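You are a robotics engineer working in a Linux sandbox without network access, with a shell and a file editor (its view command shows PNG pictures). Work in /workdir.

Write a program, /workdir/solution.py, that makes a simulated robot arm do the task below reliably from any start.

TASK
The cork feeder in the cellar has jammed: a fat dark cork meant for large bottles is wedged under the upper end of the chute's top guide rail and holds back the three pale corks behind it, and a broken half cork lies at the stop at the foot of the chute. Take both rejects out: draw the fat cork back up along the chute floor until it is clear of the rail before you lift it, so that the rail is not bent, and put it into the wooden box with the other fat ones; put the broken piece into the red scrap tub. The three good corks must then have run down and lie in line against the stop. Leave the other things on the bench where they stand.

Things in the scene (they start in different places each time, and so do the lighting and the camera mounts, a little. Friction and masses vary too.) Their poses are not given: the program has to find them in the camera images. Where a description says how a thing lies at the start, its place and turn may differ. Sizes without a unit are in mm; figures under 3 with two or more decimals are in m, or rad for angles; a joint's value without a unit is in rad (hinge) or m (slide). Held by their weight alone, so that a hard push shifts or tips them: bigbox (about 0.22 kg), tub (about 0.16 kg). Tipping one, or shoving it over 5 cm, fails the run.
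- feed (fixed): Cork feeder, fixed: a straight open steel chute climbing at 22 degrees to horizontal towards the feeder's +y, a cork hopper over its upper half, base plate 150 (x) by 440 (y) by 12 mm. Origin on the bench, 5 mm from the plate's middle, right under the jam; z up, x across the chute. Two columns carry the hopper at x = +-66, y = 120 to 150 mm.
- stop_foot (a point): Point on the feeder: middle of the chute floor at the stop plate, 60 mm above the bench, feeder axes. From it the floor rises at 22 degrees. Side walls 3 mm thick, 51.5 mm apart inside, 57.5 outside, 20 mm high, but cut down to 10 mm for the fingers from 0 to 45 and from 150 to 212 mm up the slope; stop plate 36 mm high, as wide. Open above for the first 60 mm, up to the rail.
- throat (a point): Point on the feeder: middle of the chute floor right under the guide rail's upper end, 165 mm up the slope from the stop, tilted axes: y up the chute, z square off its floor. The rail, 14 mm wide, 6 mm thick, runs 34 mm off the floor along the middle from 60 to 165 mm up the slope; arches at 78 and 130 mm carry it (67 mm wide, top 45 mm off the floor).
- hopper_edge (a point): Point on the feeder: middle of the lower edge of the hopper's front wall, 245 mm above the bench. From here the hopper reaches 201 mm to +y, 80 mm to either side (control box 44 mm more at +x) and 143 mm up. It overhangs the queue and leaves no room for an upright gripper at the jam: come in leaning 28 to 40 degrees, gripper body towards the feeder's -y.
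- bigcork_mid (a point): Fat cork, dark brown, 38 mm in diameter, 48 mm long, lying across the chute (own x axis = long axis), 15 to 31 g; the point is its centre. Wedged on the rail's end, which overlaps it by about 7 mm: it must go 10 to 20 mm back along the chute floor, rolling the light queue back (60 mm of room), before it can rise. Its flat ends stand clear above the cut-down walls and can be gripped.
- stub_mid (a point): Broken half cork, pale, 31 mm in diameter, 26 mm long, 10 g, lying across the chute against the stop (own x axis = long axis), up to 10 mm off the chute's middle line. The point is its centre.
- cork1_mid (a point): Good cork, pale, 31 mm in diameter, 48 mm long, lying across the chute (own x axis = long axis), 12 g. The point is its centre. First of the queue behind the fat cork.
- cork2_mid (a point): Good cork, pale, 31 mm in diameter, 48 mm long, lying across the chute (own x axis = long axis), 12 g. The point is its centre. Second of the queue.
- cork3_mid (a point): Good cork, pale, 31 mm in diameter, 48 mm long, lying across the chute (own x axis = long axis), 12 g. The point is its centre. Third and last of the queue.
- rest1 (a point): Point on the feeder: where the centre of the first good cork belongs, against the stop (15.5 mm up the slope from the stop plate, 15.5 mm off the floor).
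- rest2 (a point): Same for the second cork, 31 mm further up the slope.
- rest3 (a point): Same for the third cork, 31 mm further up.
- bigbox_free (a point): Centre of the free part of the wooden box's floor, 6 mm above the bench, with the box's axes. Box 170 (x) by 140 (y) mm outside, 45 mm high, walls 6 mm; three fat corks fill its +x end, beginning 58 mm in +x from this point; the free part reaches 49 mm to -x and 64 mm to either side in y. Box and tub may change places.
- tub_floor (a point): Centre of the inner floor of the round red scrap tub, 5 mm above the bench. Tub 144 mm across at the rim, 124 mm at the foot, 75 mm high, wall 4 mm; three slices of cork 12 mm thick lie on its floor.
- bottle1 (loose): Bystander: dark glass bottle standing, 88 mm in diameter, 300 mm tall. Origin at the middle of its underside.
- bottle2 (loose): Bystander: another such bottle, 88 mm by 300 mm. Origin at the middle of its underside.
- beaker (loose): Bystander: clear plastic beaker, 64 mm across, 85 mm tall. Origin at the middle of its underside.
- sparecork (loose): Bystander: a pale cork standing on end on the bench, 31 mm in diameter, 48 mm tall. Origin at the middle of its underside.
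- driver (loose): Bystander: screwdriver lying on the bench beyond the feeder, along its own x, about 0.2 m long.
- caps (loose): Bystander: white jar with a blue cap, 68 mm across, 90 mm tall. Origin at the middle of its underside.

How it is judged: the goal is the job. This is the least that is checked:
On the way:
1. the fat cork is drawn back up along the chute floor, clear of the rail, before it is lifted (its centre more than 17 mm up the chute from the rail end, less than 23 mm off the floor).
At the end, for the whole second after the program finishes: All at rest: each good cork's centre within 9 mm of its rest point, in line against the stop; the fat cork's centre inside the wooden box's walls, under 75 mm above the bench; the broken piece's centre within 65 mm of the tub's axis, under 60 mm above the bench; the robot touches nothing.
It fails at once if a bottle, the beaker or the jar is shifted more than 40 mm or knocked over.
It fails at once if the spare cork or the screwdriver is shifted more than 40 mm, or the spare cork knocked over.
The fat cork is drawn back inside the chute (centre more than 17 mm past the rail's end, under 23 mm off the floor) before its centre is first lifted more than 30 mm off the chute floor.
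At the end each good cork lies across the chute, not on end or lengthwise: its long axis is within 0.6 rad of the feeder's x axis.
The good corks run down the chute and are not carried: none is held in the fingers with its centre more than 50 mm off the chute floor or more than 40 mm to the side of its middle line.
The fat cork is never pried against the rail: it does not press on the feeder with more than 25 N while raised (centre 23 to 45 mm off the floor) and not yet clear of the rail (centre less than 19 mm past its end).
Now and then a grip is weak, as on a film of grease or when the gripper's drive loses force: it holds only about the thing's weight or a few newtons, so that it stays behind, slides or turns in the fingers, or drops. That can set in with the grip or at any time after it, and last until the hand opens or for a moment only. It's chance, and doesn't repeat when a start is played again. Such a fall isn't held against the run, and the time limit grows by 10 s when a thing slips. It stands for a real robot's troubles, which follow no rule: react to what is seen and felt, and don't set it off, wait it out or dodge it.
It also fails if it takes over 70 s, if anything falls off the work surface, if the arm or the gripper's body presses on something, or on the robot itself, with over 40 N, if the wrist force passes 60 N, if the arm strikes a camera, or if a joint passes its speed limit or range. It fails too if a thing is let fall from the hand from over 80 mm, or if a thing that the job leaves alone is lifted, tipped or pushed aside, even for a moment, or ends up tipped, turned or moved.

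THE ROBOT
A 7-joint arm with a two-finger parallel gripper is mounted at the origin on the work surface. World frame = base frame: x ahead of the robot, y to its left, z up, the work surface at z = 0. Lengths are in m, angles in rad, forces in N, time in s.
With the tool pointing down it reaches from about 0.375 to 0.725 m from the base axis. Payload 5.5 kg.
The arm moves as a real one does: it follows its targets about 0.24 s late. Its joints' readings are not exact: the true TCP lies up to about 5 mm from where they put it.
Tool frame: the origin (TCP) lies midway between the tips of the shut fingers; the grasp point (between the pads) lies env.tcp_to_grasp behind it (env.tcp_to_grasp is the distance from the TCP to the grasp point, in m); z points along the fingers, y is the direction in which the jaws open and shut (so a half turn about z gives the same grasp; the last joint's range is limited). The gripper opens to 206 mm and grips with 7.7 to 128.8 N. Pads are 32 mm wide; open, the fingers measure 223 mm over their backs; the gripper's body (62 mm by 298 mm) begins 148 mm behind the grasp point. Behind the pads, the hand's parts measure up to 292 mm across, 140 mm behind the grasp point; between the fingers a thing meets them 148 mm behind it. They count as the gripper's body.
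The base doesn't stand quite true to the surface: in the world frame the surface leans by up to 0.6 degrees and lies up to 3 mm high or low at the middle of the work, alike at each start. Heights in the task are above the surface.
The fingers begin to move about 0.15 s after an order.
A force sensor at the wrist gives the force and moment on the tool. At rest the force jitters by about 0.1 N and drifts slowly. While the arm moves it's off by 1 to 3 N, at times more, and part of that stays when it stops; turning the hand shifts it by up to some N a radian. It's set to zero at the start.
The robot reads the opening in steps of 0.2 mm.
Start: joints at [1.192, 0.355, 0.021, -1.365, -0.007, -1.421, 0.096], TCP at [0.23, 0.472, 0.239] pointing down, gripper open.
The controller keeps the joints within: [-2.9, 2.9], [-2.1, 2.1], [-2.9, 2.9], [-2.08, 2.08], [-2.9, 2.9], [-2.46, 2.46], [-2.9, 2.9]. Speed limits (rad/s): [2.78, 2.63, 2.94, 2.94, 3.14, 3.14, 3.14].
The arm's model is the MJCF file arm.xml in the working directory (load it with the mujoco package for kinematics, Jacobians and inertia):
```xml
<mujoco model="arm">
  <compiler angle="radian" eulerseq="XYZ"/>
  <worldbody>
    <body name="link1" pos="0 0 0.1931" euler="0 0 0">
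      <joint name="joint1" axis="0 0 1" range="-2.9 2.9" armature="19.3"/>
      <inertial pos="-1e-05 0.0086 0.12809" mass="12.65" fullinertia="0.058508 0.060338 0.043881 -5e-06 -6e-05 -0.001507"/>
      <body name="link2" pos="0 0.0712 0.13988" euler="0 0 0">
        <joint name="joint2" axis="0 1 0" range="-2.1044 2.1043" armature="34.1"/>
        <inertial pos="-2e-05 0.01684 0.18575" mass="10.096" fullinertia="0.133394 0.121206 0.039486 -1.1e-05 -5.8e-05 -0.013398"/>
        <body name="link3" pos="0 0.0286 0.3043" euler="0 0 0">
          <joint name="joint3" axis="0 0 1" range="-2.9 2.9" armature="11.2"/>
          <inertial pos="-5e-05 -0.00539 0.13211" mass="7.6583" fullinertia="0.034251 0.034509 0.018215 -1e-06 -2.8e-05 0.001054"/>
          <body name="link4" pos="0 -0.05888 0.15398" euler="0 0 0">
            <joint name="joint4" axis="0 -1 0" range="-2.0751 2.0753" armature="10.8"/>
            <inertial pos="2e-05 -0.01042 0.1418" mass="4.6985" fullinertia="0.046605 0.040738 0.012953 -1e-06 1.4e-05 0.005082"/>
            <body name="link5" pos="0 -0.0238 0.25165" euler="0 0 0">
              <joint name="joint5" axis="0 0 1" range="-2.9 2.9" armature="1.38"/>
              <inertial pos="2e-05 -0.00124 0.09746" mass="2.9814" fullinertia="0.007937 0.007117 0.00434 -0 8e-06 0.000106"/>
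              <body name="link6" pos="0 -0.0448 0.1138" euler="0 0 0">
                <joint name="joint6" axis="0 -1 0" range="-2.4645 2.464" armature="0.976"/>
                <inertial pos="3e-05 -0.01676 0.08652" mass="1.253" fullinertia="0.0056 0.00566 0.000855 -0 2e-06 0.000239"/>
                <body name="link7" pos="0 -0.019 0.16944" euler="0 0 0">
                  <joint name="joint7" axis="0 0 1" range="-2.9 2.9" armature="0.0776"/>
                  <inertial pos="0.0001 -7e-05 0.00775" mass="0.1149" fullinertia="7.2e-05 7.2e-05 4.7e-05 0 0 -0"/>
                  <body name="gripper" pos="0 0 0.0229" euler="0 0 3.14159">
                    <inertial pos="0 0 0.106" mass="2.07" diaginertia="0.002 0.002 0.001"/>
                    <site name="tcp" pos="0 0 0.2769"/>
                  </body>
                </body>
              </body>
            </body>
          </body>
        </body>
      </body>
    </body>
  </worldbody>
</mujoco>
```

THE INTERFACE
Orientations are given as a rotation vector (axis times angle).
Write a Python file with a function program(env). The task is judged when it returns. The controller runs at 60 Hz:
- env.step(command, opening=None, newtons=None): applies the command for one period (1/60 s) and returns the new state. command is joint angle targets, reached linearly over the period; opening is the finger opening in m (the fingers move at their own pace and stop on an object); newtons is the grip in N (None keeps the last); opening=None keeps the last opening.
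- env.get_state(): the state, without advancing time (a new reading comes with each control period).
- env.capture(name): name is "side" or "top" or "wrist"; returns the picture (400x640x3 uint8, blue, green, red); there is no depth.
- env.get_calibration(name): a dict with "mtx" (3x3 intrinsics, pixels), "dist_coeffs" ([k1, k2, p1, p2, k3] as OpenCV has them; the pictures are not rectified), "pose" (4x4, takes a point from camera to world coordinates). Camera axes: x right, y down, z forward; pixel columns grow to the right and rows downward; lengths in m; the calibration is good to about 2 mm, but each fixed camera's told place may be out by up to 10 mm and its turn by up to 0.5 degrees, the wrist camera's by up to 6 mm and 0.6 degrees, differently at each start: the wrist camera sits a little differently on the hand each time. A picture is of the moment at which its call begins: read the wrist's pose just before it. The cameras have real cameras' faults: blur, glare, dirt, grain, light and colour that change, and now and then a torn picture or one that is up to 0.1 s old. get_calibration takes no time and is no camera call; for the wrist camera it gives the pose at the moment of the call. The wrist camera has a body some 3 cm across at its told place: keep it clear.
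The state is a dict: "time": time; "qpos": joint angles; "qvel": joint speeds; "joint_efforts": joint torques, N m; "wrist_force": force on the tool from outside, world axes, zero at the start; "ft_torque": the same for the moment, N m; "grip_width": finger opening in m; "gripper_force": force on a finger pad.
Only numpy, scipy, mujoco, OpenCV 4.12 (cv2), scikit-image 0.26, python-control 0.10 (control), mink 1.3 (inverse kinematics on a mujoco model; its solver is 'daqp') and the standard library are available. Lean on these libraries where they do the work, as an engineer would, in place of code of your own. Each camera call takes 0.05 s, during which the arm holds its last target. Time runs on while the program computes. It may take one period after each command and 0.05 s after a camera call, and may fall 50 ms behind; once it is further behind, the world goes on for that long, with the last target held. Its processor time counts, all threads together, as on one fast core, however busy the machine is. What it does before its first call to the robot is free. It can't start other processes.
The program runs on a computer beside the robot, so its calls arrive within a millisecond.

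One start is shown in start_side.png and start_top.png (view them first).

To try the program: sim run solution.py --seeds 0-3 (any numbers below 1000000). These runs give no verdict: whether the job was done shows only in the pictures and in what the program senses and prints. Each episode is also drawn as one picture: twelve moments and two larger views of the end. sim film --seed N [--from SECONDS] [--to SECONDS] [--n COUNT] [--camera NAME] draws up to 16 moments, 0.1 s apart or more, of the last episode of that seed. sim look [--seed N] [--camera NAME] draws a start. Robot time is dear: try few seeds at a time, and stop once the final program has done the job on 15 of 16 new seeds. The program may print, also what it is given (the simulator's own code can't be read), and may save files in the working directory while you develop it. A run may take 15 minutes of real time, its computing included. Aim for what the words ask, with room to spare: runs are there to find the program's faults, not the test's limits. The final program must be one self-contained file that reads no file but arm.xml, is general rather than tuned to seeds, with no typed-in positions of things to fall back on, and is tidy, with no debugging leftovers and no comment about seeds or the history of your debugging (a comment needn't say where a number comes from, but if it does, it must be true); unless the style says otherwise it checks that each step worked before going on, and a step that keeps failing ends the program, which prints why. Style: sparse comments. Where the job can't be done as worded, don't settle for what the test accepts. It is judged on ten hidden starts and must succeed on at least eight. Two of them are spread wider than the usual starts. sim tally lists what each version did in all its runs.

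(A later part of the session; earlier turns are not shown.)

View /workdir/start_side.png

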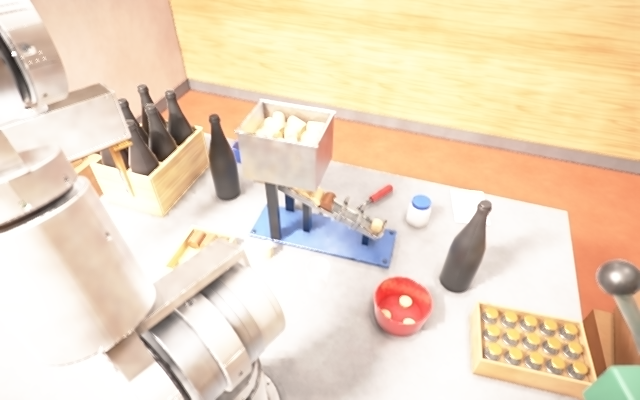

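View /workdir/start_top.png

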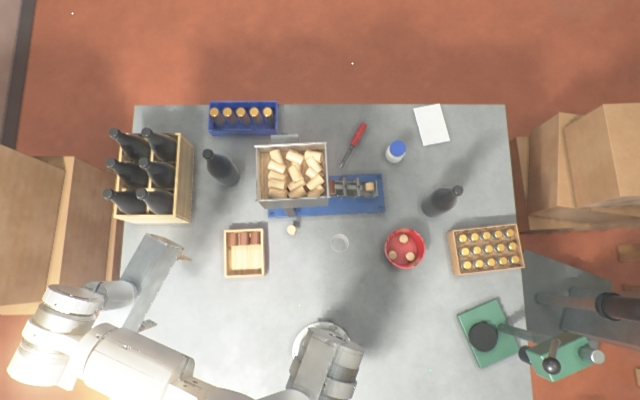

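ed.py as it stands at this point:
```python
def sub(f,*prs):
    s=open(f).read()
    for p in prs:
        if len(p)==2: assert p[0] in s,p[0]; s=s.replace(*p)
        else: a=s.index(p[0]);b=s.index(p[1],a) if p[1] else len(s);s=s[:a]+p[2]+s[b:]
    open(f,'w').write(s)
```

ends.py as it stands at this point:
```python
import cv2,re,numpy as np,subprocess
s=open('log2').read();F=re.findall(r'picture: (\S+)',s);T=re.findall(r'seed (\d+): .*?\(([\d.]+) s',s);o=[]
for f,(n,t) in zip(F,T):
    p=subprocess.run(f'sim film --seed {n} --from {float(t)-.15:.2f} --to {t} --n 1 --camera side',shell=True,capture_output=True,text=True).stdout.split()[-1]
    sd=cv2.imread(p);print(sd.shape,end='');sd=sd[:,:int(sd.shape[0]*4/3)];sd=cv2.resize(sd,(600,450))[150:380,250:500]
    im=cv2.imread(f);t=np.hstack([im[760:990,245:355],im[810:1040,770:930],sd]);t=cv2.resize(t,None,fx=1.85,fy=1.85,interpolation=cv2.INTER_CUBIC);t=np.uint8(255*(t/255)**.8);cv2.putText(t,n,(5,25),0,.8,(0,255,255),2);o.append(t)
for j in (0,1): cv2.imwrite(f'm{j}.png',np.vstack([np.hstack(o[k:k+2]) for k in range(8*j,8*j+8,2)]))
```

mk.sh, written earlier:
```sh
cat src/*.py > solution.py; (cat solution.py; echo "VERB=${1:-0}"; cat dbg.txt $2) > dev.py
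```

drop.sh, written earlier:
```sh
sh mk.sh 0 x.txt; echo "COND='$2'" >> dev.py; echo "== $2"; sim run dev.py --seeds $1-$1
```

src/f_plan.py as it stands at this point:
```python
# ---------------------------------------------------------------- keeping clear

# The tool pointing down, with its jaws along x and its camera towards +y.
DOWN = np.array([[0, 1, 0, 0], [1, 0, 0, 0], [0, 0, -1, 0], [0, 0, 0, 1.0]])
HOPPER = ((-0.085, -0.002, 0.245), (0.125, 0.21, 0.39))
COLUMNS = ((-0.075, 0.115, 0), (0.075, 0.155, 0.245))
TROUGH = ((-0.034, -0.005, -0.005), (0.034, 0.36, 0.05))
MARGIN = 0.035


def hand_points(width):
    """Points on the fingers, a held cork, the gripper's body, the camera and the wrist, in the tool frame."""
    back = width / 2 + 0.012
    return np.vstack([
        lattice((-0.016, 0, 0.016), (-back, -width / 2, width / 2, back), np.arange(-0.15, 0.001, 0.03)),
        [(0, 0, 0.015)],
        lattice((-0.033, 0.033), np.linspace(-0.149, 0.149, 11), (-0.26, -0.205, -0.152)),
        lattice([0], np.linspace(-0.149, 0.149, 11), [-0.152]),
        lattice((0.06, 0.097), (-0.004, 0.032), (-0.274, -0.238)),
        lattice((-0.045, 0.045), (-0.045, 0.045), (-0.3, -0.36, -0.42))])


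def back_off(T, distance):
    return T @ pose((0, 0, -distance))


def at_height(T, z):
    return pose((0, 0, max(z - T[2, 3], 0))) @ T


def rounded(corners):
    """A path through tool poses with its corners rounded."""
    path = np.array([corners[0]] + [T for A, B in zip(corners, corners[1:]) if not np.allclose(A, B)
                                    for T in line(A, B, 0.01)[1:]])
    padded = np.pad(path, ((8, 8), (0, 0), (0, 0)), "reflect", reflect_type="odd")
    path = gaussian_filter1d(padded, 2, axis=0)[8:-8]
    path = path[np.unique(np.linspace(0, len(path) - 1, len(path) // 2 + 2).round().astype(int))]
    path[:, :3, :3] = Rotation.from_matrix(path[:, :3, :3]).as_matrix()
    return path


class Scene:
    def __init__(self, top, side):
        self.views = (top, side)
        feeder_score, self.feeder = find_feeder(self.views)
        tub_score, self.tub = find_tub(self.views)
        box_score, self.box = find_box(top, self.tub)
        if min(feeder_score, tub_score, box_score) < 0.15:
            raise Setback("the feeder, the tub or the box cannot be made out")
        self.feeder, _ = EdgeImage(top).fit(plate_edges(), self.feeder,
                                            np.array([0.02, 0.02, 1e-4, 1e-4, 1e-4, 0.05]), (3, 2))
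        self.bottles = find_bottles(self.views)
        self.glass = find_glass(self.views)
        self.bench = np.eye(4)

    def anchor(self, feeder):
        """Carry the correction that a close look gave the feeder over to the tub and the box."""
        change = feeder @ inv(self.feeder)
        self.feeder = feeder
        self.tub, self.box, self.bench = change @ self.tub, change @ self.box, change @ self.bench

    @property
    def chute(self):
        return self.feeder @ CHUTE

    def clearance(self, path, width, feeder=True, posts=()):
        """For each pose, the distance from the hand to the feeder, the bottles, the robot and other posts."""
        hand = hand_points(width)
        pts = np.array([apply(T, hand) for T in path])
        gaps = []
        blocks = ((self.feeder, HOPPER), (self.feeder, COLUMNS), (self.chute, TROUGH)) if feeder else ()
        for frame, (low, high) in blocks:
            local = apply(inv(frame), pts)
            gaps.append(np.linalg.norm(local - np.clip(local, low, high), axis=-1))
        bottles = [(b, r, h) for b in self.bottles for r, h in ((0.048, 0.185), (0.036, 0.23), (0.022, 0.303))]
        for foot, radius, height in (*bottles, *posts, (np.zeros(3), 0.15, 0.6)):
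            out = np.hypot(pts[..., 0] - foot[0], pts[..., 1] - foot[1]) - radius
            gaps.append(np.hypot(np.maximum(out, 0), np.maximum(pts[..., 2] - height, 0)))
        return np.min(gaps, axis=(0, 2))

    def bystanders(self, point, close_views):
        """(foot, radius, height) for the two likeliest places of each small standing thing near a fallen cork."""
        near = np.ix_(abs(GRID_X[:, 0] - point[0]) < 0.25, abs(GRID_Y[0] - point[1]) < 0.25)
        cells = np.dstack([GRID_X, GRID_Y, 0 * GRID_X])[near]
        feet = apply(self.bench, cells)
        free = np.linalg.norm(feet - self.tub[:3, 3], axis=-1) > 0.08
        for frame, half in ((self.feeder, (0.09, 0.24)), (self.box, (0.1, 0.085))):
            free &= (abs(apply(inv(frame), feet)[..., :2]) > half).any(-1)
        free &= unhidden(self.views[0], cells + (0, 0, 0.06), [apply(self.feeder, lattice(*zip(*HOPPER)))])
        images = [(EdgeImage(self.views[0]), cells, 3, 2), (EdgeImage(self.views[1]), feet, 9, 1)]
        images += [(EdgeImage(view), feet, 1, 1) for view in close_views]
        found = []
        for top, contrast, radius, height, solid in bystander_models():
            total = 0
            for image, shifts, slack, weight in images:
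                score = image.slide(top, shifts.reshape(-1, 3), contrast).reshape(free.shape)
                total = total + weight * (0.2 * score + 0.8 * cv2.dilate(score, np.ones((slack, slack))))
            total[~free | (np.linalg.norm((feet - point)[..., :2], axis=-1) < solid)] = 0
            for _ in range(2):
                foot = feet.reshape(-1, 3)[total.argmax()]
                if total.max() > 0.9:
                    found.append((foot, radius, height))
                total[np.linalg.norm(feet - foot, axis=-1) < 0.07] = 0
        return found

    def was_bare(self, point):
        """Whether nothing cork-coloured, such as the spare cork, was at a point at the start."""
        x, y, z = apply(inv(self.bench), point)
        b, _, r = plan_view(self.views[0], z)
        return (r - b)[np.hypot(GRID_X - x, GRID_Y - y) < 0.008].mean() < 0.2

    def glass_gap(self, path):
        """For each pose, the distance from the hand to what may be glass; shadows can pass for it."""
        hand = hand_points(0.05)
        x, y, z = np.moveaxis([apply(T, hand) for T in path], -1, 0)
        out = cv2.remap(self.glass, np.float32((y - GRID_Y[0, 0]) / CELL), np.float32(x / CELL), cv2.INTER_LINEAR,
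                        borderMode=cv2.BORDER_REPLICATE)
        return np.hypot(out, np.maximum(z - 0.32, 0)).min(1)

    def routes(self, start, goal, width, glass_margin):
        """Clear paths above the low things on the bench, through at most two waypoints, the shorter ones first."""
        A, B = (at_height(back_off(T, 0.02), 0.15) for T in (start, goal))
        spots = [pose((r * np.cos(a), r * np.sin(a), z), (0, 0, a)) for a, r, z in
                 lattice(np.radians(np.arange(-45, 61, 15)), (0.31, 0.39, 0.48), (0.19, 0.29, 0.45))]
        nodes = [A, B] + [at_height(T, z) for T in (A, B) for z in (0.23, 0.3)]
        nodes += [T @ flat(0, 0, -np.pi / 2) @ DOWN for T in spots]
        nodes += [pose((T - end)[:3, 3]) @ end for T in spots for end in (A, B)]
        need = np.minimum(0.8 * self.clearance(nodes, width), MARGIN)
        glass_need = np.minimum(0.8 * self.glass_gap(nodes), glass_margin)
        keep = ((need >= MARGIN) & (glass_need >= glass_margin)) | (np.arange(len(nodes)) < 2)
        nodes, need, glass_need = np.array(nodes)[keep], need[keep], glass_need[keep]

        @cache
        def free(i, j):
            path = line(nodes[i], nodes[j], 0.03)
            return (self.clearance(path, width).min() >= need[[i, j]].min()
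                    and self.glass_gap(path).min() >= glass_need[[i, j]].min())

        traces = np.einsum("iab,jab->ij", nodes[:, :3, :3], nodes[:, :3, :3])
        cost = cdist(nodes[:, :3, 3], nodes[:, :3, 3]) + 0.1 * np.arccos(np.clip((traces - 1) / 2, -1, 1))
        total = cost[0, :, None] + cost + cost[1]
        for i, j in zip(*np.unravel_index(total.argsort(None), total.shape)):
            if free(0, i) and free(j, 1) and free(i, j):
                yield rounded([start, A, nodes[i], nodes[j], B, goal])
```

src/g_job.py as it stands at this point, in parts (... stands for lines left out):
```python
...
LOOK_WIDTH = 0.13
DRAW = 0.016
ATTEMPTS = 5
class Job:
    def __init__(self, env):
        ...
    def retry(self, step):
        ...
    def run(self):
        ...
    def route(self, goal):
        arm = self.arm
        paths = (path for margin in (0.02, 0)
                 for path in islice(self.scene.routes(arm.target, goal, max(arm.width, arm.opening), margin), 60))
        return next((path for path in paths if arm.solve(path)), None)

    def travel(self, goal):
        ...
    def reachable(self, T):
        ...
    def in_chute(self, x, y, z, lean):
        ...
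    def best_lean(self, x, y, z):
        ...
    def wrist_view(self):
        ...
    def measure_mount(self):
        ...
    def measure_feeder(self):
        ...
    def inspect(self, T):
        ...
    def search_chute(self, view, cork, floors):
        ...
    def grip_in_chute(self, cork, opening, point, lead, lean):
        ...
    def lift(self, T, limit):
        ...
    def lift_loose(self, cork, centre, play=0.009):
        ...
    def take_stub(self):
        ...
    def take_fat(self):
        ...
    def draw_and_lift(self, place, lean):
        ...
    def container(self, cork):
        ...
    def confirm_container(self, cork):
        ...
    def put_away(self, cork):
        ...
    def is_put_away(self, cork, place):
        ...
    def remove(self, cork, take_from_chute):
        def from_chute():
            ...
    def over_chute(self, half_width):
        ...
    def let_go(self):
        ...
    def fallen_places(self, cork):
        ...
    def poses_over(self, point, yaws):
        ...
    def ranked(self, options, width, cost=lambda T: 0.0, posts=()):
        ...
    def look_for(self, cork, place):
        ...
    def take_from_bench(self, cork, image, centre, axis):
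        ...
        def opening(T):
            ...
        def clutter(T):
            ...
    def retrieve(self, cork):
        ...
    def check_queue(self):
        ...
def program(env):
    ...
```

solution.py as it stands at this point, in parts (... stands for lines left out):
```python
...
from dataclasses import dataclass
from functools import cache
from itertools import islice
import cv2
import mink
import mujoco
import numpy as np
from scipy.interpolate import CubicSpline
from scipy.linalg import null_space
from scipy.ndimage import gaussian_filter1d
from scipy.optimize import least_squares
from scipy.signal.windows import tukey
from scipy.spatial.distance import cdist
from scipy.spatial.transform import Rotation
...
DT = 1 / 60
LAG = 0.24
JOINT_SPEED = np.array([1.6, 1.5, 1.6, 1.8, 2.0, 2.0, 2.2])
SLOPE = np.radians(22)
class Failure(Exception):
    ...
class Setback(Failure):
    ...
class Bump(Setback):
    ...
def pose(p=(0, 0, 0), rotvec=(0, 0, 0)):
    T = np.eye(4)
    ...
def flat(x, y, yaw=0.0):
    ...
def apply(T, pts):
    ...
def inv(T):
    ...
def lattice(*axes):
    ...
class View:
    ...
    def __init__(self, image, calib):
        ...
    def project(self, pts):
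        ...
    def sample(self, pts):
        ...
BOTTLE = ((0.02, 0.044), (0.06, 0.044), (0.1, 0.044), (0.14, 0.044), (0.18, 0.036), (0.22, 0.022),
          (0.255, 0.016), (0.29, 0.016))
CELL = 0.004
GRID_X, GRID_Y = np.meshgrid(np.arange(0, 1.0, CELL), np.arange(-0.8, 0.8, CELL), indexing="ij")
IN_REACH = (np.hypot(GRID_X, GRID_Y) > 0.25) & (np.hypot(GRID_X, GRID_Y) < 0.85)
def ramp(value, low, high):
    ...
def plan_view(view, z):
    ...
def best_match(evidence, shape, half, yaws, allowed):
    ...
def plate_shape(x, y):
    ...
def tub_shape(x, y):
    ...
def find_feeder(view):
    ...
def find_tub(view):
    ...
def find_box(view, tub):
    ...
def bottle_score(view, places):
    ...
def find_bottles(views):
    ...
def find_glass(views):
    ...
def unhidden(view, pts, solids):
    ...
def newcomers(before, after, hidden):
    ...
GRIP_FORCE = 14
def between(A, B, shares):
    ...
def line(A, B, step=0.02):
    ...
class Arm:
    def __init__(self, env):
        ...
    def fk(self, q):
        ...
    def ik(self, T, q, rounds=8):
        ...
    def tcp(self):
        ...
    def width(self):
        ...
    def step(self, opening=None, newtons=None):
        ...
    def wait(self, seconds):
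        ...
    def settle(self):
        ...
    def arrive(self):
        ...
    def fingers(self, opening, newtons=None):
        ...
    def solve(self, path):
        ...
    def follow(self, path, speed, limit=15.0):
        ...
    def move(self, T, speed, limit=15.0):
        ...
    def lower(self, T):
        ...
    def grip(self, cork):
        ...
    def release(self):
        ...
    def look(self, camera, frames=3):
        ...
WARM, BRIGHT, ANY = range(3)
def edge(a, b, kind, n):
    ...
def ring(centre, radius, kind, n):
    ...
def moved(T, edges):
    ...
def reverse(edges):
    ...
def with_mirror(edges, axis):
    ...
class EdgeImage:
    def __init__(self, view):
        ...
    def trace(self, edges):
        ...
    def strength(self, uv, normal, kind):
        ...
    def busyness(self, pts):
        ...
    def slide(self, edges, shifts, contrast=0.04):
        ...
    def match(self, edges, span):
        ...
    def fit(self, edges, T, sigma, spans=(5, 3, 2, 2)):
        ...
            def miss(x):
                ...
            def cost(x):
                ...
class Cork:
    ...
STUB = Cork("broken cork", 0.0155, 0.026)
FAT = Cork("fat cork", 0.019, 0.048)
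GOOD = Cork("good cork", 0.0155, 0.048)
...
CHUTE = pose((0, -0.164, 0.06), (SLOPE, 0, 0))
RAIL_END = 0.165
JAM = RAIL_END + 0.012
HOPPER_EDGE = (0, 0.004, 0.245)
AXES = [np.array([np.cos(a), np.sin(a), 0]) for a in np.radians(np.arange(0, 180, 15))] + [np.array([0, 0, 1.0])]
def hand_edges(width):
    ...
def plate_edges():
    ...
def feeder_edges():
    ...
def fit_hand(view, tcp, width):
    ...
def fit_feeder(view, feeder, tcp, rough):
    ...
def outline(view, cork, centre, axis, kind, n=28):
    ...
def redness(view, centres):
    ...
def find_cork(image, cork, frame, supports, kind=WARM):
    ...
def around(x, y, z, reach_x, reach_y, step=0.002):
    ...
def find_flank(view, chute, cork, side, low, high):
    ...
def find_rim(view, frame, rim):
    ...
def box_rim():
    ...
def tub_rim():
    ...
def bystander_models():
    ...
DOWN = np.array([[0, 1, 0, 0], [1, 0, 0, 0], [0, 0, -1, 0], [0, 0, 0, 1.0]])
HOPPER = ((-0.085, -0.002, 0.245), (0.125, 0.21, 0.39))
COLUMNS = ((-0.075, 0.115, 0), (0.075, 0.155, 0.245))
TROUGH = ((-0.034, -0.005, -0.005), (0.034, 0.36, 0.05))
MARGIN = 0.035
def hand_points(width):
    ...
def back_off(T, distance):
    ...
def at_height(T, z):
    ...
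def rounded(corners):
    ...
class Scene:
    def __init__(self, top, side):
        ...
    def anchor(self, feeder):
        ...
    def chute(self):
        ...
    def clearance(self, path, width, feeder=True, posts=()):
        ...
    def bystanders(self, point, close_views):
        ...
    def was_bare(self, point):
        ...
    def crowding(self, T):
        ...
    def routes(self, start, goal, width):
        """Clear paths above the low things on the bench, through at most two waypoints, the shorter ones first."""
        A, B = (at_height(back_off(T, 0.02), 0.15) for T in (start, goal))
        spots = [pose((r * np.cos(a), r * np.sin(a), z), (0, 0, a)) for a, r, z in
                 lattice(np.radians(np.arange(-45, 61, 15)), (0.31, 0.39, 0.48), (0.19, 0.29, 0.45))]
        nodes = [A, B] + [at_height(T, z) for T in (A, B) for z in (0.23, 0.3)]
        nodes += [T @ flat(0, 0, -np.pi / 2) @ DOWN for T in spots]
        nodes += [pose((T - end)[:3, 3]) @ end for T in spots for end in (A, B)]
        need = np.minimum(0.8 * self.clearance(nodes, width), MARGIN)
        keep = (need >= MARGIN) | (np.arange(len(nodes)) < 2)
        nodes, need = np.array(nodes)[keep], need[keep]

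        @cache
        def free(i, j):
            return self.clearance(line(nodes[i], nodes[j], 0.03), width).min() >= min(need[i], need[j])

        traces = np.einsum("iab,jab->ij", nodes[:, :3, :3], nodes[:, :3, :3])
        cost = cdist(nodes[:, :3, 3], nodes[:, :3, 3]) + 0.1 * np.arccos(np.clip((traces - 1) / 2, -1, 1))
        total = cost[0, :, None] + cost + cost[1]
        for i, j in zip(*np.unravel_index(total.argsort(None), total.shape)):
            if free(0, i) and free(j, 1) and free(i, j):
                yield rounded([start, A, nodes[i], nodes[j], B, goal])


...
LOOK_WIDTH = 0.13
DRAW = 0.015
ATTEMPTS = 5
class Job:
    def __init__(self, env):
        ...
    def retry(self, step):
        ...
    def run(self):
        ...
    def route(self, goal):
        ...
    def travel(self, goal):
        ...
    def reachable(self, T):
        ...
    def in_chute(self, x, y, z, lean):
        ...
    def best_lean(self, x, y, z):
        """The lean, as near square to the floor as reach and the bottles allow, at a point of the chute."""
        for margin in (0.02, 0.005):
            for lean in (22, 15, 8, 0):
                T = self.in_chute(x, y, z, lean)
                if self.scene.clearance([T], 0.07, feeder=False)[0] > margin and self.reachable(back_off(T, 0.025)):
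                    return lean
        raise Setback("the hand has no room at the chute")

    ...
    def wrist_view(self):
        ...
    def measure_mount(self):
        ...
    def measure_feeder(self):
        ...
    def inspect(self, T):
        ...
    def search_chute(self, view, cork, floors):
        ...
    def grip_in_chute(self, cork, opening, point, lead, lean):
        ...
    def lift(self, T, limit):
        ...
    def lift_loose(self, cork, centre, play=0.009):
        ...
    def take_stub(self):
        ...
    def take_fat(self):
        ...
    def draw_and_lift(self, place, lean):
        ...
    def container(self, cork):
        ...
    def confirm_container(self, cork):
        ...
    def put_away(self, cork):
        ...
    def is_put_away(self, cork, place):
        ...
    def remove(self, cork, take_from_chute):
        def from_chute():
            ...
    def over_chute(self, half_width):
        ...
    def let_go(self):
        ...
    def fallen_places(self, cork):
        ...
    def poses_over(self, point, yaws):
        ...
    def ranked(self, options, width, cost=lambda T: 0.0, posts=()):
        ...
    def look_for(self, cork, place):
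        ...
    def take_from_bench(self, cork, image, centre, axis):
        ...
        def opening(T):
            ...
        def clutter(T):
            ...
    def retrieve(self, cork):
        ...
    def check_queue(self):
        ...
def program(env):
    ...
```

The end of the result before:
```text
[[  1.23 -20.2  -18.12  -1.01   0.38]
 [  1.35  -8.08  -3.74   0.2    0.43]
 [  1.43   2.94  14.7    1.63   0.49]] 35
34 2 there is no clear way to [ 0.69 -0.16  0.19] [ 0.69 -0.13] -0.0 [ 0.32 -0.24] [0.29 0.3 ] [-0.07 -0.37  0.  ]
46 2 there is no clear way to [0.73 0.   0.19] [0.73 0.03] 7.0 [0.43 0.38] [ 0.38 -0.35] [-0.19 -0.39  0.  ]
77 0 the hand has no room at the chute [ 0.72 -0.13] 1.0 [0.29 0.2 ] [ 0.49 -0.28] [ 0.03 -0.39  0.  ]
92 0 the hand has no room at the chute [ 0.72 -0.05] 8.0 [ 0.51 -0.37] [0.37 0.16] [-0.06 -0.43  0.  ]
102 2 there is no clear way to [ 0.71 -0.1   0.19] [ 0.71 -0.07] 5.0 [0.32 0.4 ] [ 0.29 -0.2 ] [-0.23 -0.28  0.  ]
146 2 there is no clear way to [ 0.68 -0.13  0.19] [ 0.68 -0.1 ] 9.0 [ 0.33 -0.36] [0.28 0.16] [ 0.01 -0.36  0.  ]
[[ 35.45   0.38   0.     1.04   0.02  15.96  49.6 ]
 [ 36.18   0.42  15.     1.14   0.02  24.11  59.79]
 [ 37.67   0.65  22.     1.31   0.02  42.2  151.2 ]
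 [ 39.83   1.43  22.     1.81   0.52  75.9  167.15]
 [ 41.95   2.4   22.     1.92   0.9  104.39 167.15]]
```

```bash
cd /workdir; python - <<'E'
from ed import sub
sub('src/f_plan.py',("glass_margin","leeway"),("back_off(T, 0.02), 0.15","back_off(T, leeway), 0.15"))
sub('src/g_job.py',("for margin in (0.02, 0)\n","for leeway in (0.02, 0)\n"),("arm.opening), margin)","arm.opening), leeway)"),("self.reachable(back_off(T, 0.025))","self.reachable(back_off(T, margin))"))
E
python t2.py | tail -11; sh mk.sh 0; awk 'length>120' solution.py; for s in 405 411; do sim run dev.py --seeds $s-$s; done; sh drop.sh 33 'fat and x<-.2' | tail -9
```

```text
46 2 the arm cannot reach [0.73 0.02 0.21] [0.73 0.03] 7.0 [0.43 0.38] [ 0.38 -0.35] [-0.19 -0.39  0.  ]
77 0 the hand has no room at the chute [ 0.72 -0.13] 1.0 [0.29 0.2 ] [ 0.49 -0.28] [ 0.03 -0.39  0.  ]
92 2 there is no clear way to [ 0.72 -0.08  0.19] [ 0.72 -0.05] 8.0 [ 0.51 -0.37] [0.37 0.16] [-0.06 -0.43  0.  ]
102 2 there is no clear way to [ 0.71 -0.1   0.19] [ 0.71 -0.07] 5.0 [0.32 0.4 ] [ 0.29 -0.2 ] [-0.23 -0.28  0.  ]
146 2 there is no clear way to [ 0.68 -0.13  0.19] [ 0.68 -0.1 ] 9.0 [ 0.33 -0.36] [0.28 0.16] [ 0.01 -0.36  0.  ]
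[[ 35.45   0.37   0.     1.04   0.02  15.96  49.6 ]
 [ 36.18   0.45  15.     1.14   0.02  24.11  59.87]
 [ 37.72   0.63  22.     1.31   0.02  42.12 151.31]
 [ 39.92   1.47  22.     1.78   0.54  75.82 167.15]
 [ 42.     2.41  22.     1.92   0.9  104.39 167.15]]
seed 405: ran (48.69 s, 1.99 s of it while the program computed)
  peaks (forces smoothed over 0.04 s; joint_speed as a share of its limit): {'wrist_N': 5.1, 'joint_speed': 0.41}
  printed:
    hand 0.88; hand 0.97; fit 1.00 z -5.3; feeder 564_35 tub [ 0.481  0.388 -0.006] box [ 0.475 -0.316 -0.006] [[0.59, -0.42], [0.68, 0.4]]
    fit 1.00 z -5.4; find 0.96 [-0.008  0.016  0.016] [1. 0. 0.];  10.9 grip 25.9 14.0 [-0.1 -1.9  3. ]
    rim 0.98 [2. 4.]; find 0.94 [-0.01   0.018  0.016] [-0.5  0.9  0. ]; fit 0.96 z -5.4; flank [0.1785 0.5142]
     32.6 grip 47.8 14.0 [-0.1 -0.2 -0.7]
    flank [0.195  0.2365]
    rim 0.98 [-4.  0.]; find 0.90 [0.    0.002 0.019] [0.9 0.5 0. ]; fit 1.00 z -5.7; flank [0.016  0.5188]
    flank [0.077  0.5678]
    done: both rejects are put away and the good corks lie against the stop
seed 405 drawn, picture: /workdir/pics/film_115_405.png
1 run
seed 411: ran (47.51 s, 1.49 s of it while the program computed)
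  peaks (forces smoothed over 0.04 s; joint_speed as a share of its limit): {'wrist_N': 3.24, 'joint_speed': 0.41}
  printed:
    hand 0.81; hand 0.76; fit 0.98 z -3.9; feeder 649_-54 tub [ 0.467 -0.197 -0.006] box [ 0.338  0.31  -0.005] [[0.54, -0.41], [0.68, 0.34]]
    fit 0.99 z -3.9; find 0.86 [0.002 0.015 0.016] [1. 0. 0.];  10.6 grip 25.9 14.0 [-0.3 -0.2 -0. ]
    rim 1.00 [0. 0.]; find 0.96 [ 0.    -0.006  0.016] [-1.   0.3  0. ]; fit 0.94 z -4.0; flank [0.177  0.4835]
     27.7 grip 47.8 14.0 [ 0.7 -1.5  2.3]
    flank [0.192  0.6021]
    rim 0.46 [-6.  0.]; find 0.83 [0.    0.004 0.019] [0.9 0.5 0. ]; fit 0.98 z -4.2; flank [0.014  0.4505]
    flank [0.0775 0.5251]
    done: both rejects are put away and the good corks lie against the stop
seed 411 drawn, picture: /workdir/pics/film_116_411.png
1 run
     33.8 DROP
    fat cork: it slipped from the fingers
     39.0 places [[0.317, 0.047, -0.008]]
    find 0.78 [0.313 0.049 0.016] [0. 0. 1.]; find 0.77 [0.313 0.049 0.016] [0. 0. 1.];  49.3 grip 37.2 14.0 [0.  1.4 4.9]
    rim 0.75 [-4.  4.]; find 0.81 [0.    0.002 0.024] [0. 0. 1.]; fit 0.97 z -5.4; flank [0.0155 0.5504]
    flank [0.077  0.6343]
    done: both rejects are put away and the good corks lie against the stop
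seed 33 drawn, picture: /workdir/pics/film_117_33.png
1 run
```

```bash
cd /workdir; sh mk.sh; python - <<'E'
import ast,re
s=open('solution.py').read();t=ast.parse(s)
names=[n.name for n in ast.walk(t) if isinstance(n,(ast.FunctionDef,ast.ClassDef))]+[a.asname or a.name for n in ast.walk(t) if isinstance(n,(ast.Import,ast.ImportFrom)) for a in n.names]+re.findall(r'^([A-Z_]+) =',s,re.M)
print('unused',[n for n in names if len(re.findall(r'\b'+n+r'\b',s))<2], re.findall('seed|pickle|open\(',s))
E
md5sum solution.py; sim run solution.py --seeds 500-515 > log2; grep -v -e printed -e drawn log2 | sed 's/(forces.*limit)//'; python ends.py >/dev/null
```

View /workdir/m0.png

View /workdir/m1.png

```text
unused ['program'] []
1954fe2bec5b6329b814352c3a1a4bb0  solution.py
seed 500: ran (46.56 s, 1.54 s of it while the program computed)
  peaks : {'wrist_N': 5.11, 'joint_speed': 0.55}
    done: both rejects are put away and the good corks lie against the stop
seed 501: ran (46.32 s, 1.2 s of it while the program computed)
  peaks : {'wrist_N': 3.58, 'joint_speed': 0.37}
    done: both rejects are put away and the good corks lie against the stop
seed 502: ran (48.07 s, 1.62 s of it while the program computed)
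  peaks : {'wrist_N': 3.26, 'joint_speed': 0.35}
    done: both rejects are put away and the good corks lie against the stop
seed 503: ran (48.25 s, 1.57 s of it while the program computed)
  peaks : {'wrist_N': 3.01, 'joint_speed': 0.36}
    done: both rejects are put away and the good corks lie against the stop
seed 504: ran (47.52 s, 1.47 s of it while the program computed)
  peaks : {'wrist_N': 4.91, 'joint_speed': 0.42}
    done: both rejects are put away and the good corks lie against the stop
seed 505: ran (47.73 s, 1.7 s of it while the program computed)
  peaks : {'wrist_N': 4.17, 'joint_speed': 0.47}
    done: both rejects are put away and the good corks lie against the stop
seed 506: ran (45.55 s, 1.57 s of it while the program computed)
  peaks : {'wrist_N': 6.05, 'joint_speed': 0.37}
    done: both rejects are put away and the good corks lie against the stop
seed 507: ran (46.18 s, 1.52 s of it while the program computed)
  peaks : {'wrist_N': 3.09, 'joint_speed': 0.38}
    done: both rejects are put away and the good corks lie against the stop
seed 508: ran (47.33 s, 1.32 s of it while the program computed)
  peaks : {'wrist_N': 3.18, 'joint_speed': 0.56}
    done: both rejects are put away and the good corks lie against the stop
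seed 509: ran (47.28 s, 1.64 s of it while the program computed)
  peaks : {'wrist_N': 3.36, 'joint_speed': 0.48}
    done: both rejects are put away and the good corks lie against the stop
seed 510: ran (47.16 s, 1.52 s of it while the program computed)
  peaks : {'wrist_N': 3.2, 'joint_speed': 0.4}
    done: both rejects are put away and the good corks lie against the stop
seed 511: ran (45.69 s, 1.46 s of it while the program computed)
  peaks : {'wrist_N': 5.64, 'joint_speed': 0.38}
    done: both rejects are put away and the good corks lie against the stop
seed 512: ran (48.07 s, 2.4 s of it while the program computed)
  peaks : {'wrist_N': 5.76, 'joint_speed': 0.38}
    done: both rejects are put away and the good corks lie against the stop
seed 513: ran (47.08 s, 1.97 s of it while the program computed)
  peaks : {'wrist_N': 3.21, 'joint_speed': 0.47}
    done: both rejects are put away and the good corks lie against the stop
seed 514: ran (47.37 s, 1.78 s of it while the program computed)
  peaks : {'wrist_N': 4.72, 'joint_speed': 0.61}
    done: both rejects are put away and the good corks lie against the stop
seed 515: ran (48.92 s, 2.43 s of it while the program computed)
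  peaks : {'wrist_N': 4.5, 'joint_speed': 0.36}
    done: both rejects are put away and the good corks lie against the stop
16 run
<stdin>:4: SyntaxWarning: invalid escape sequence '\('
```

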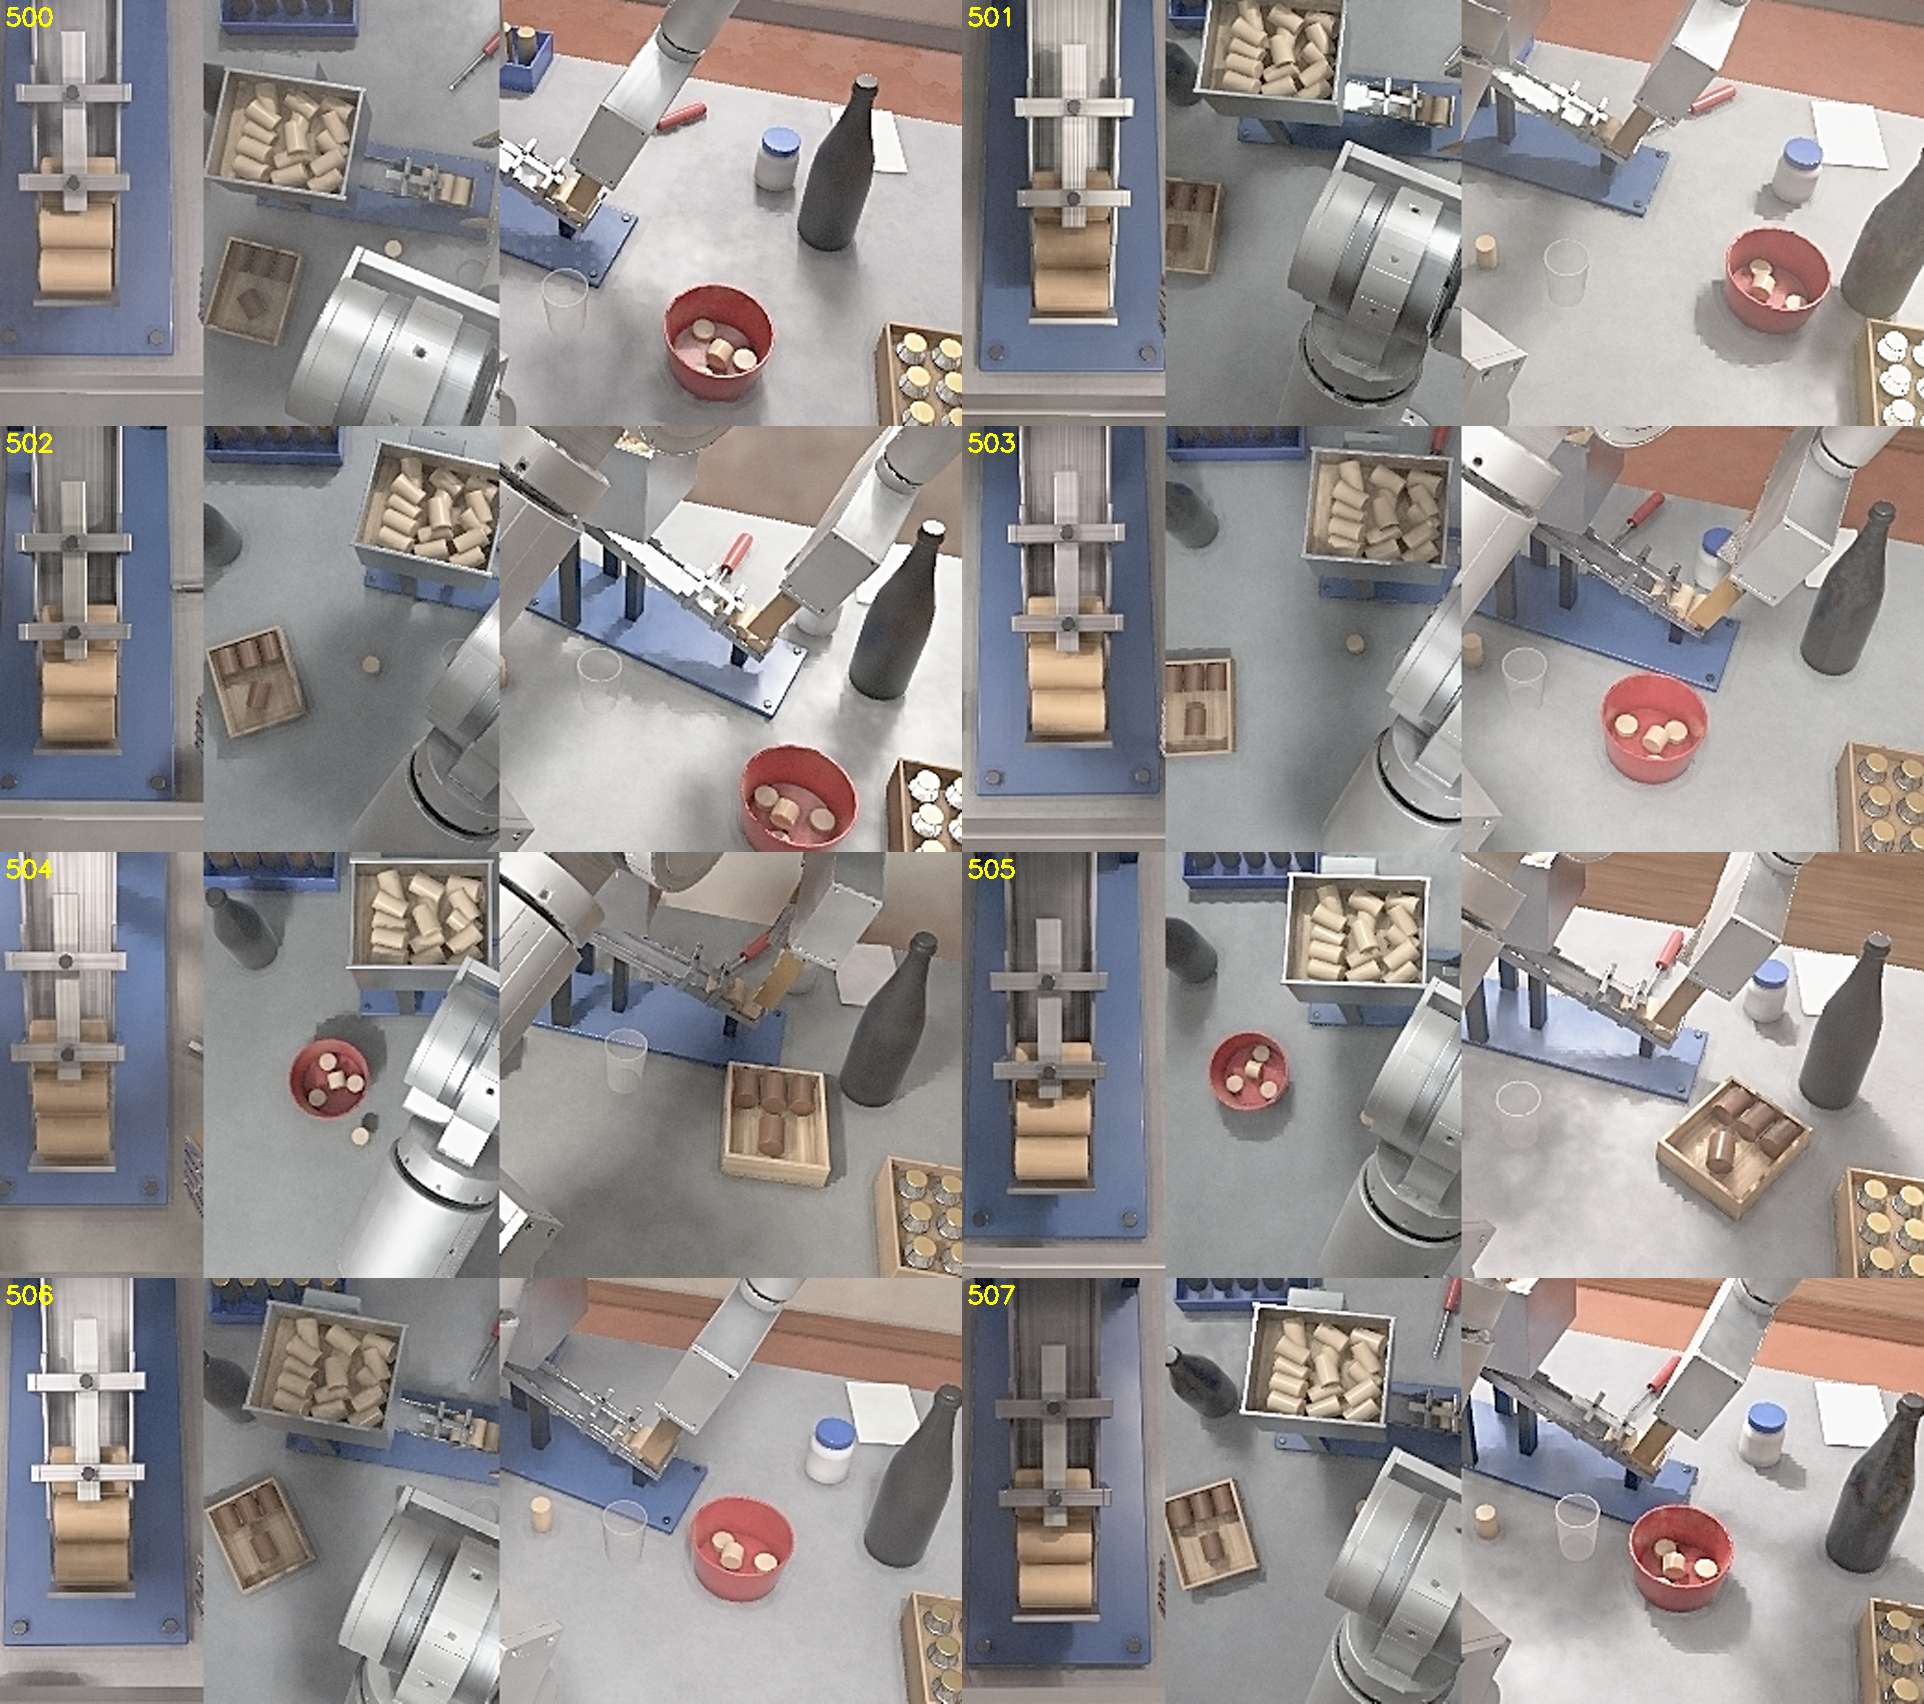

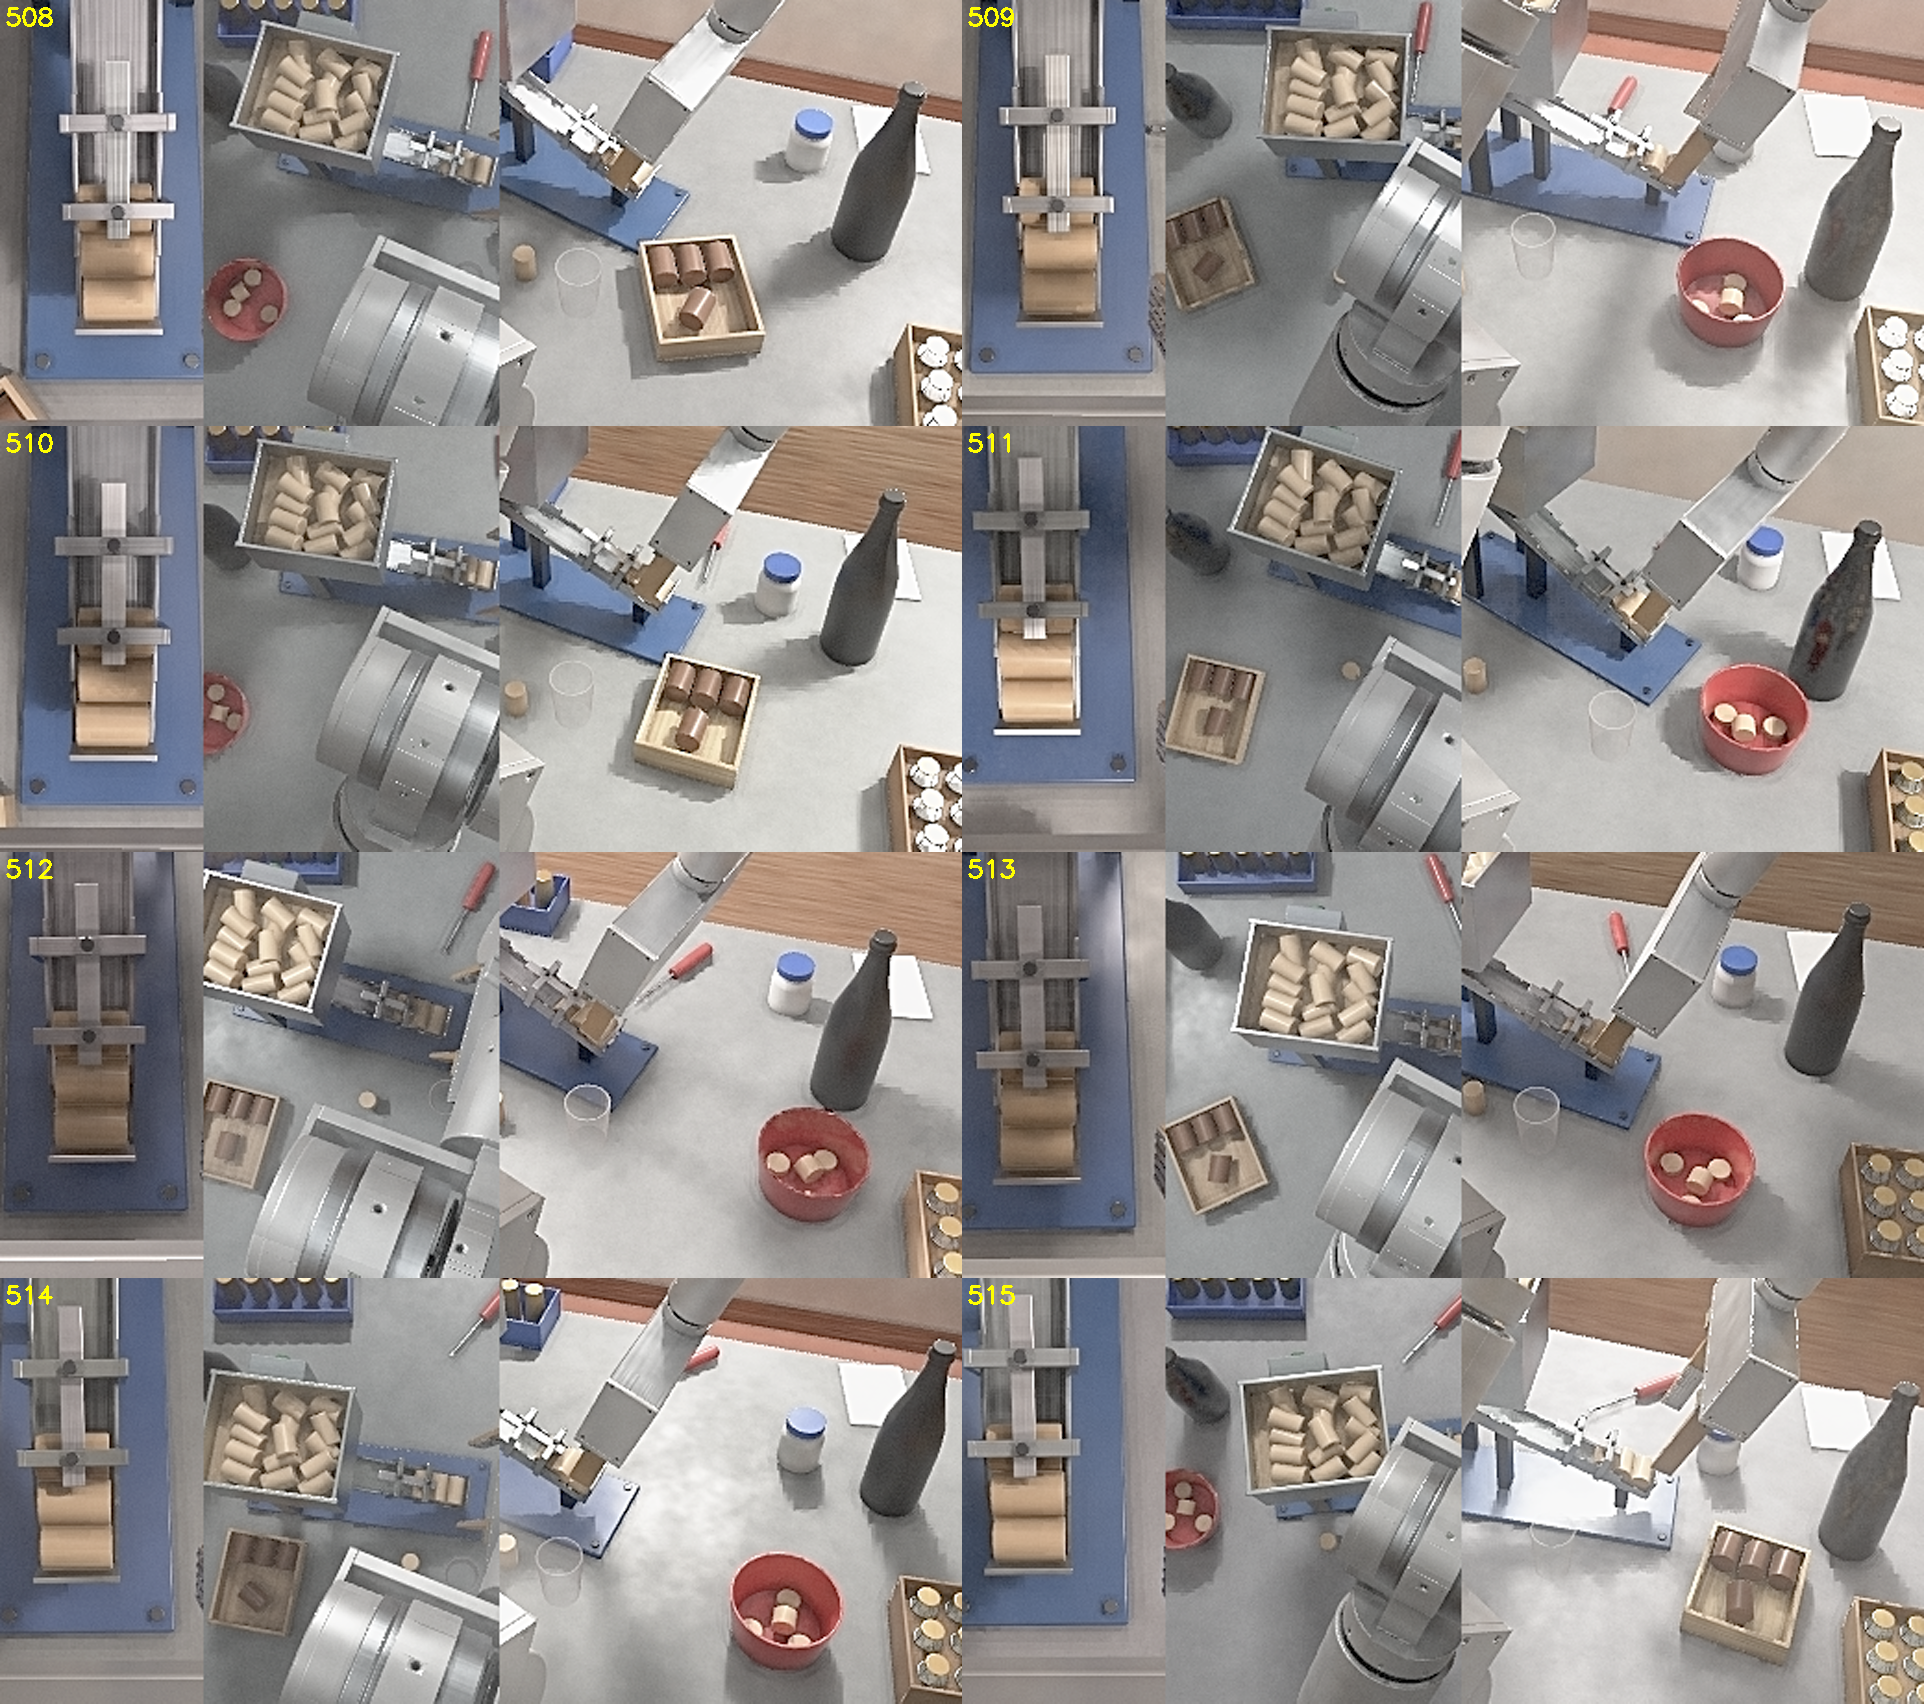

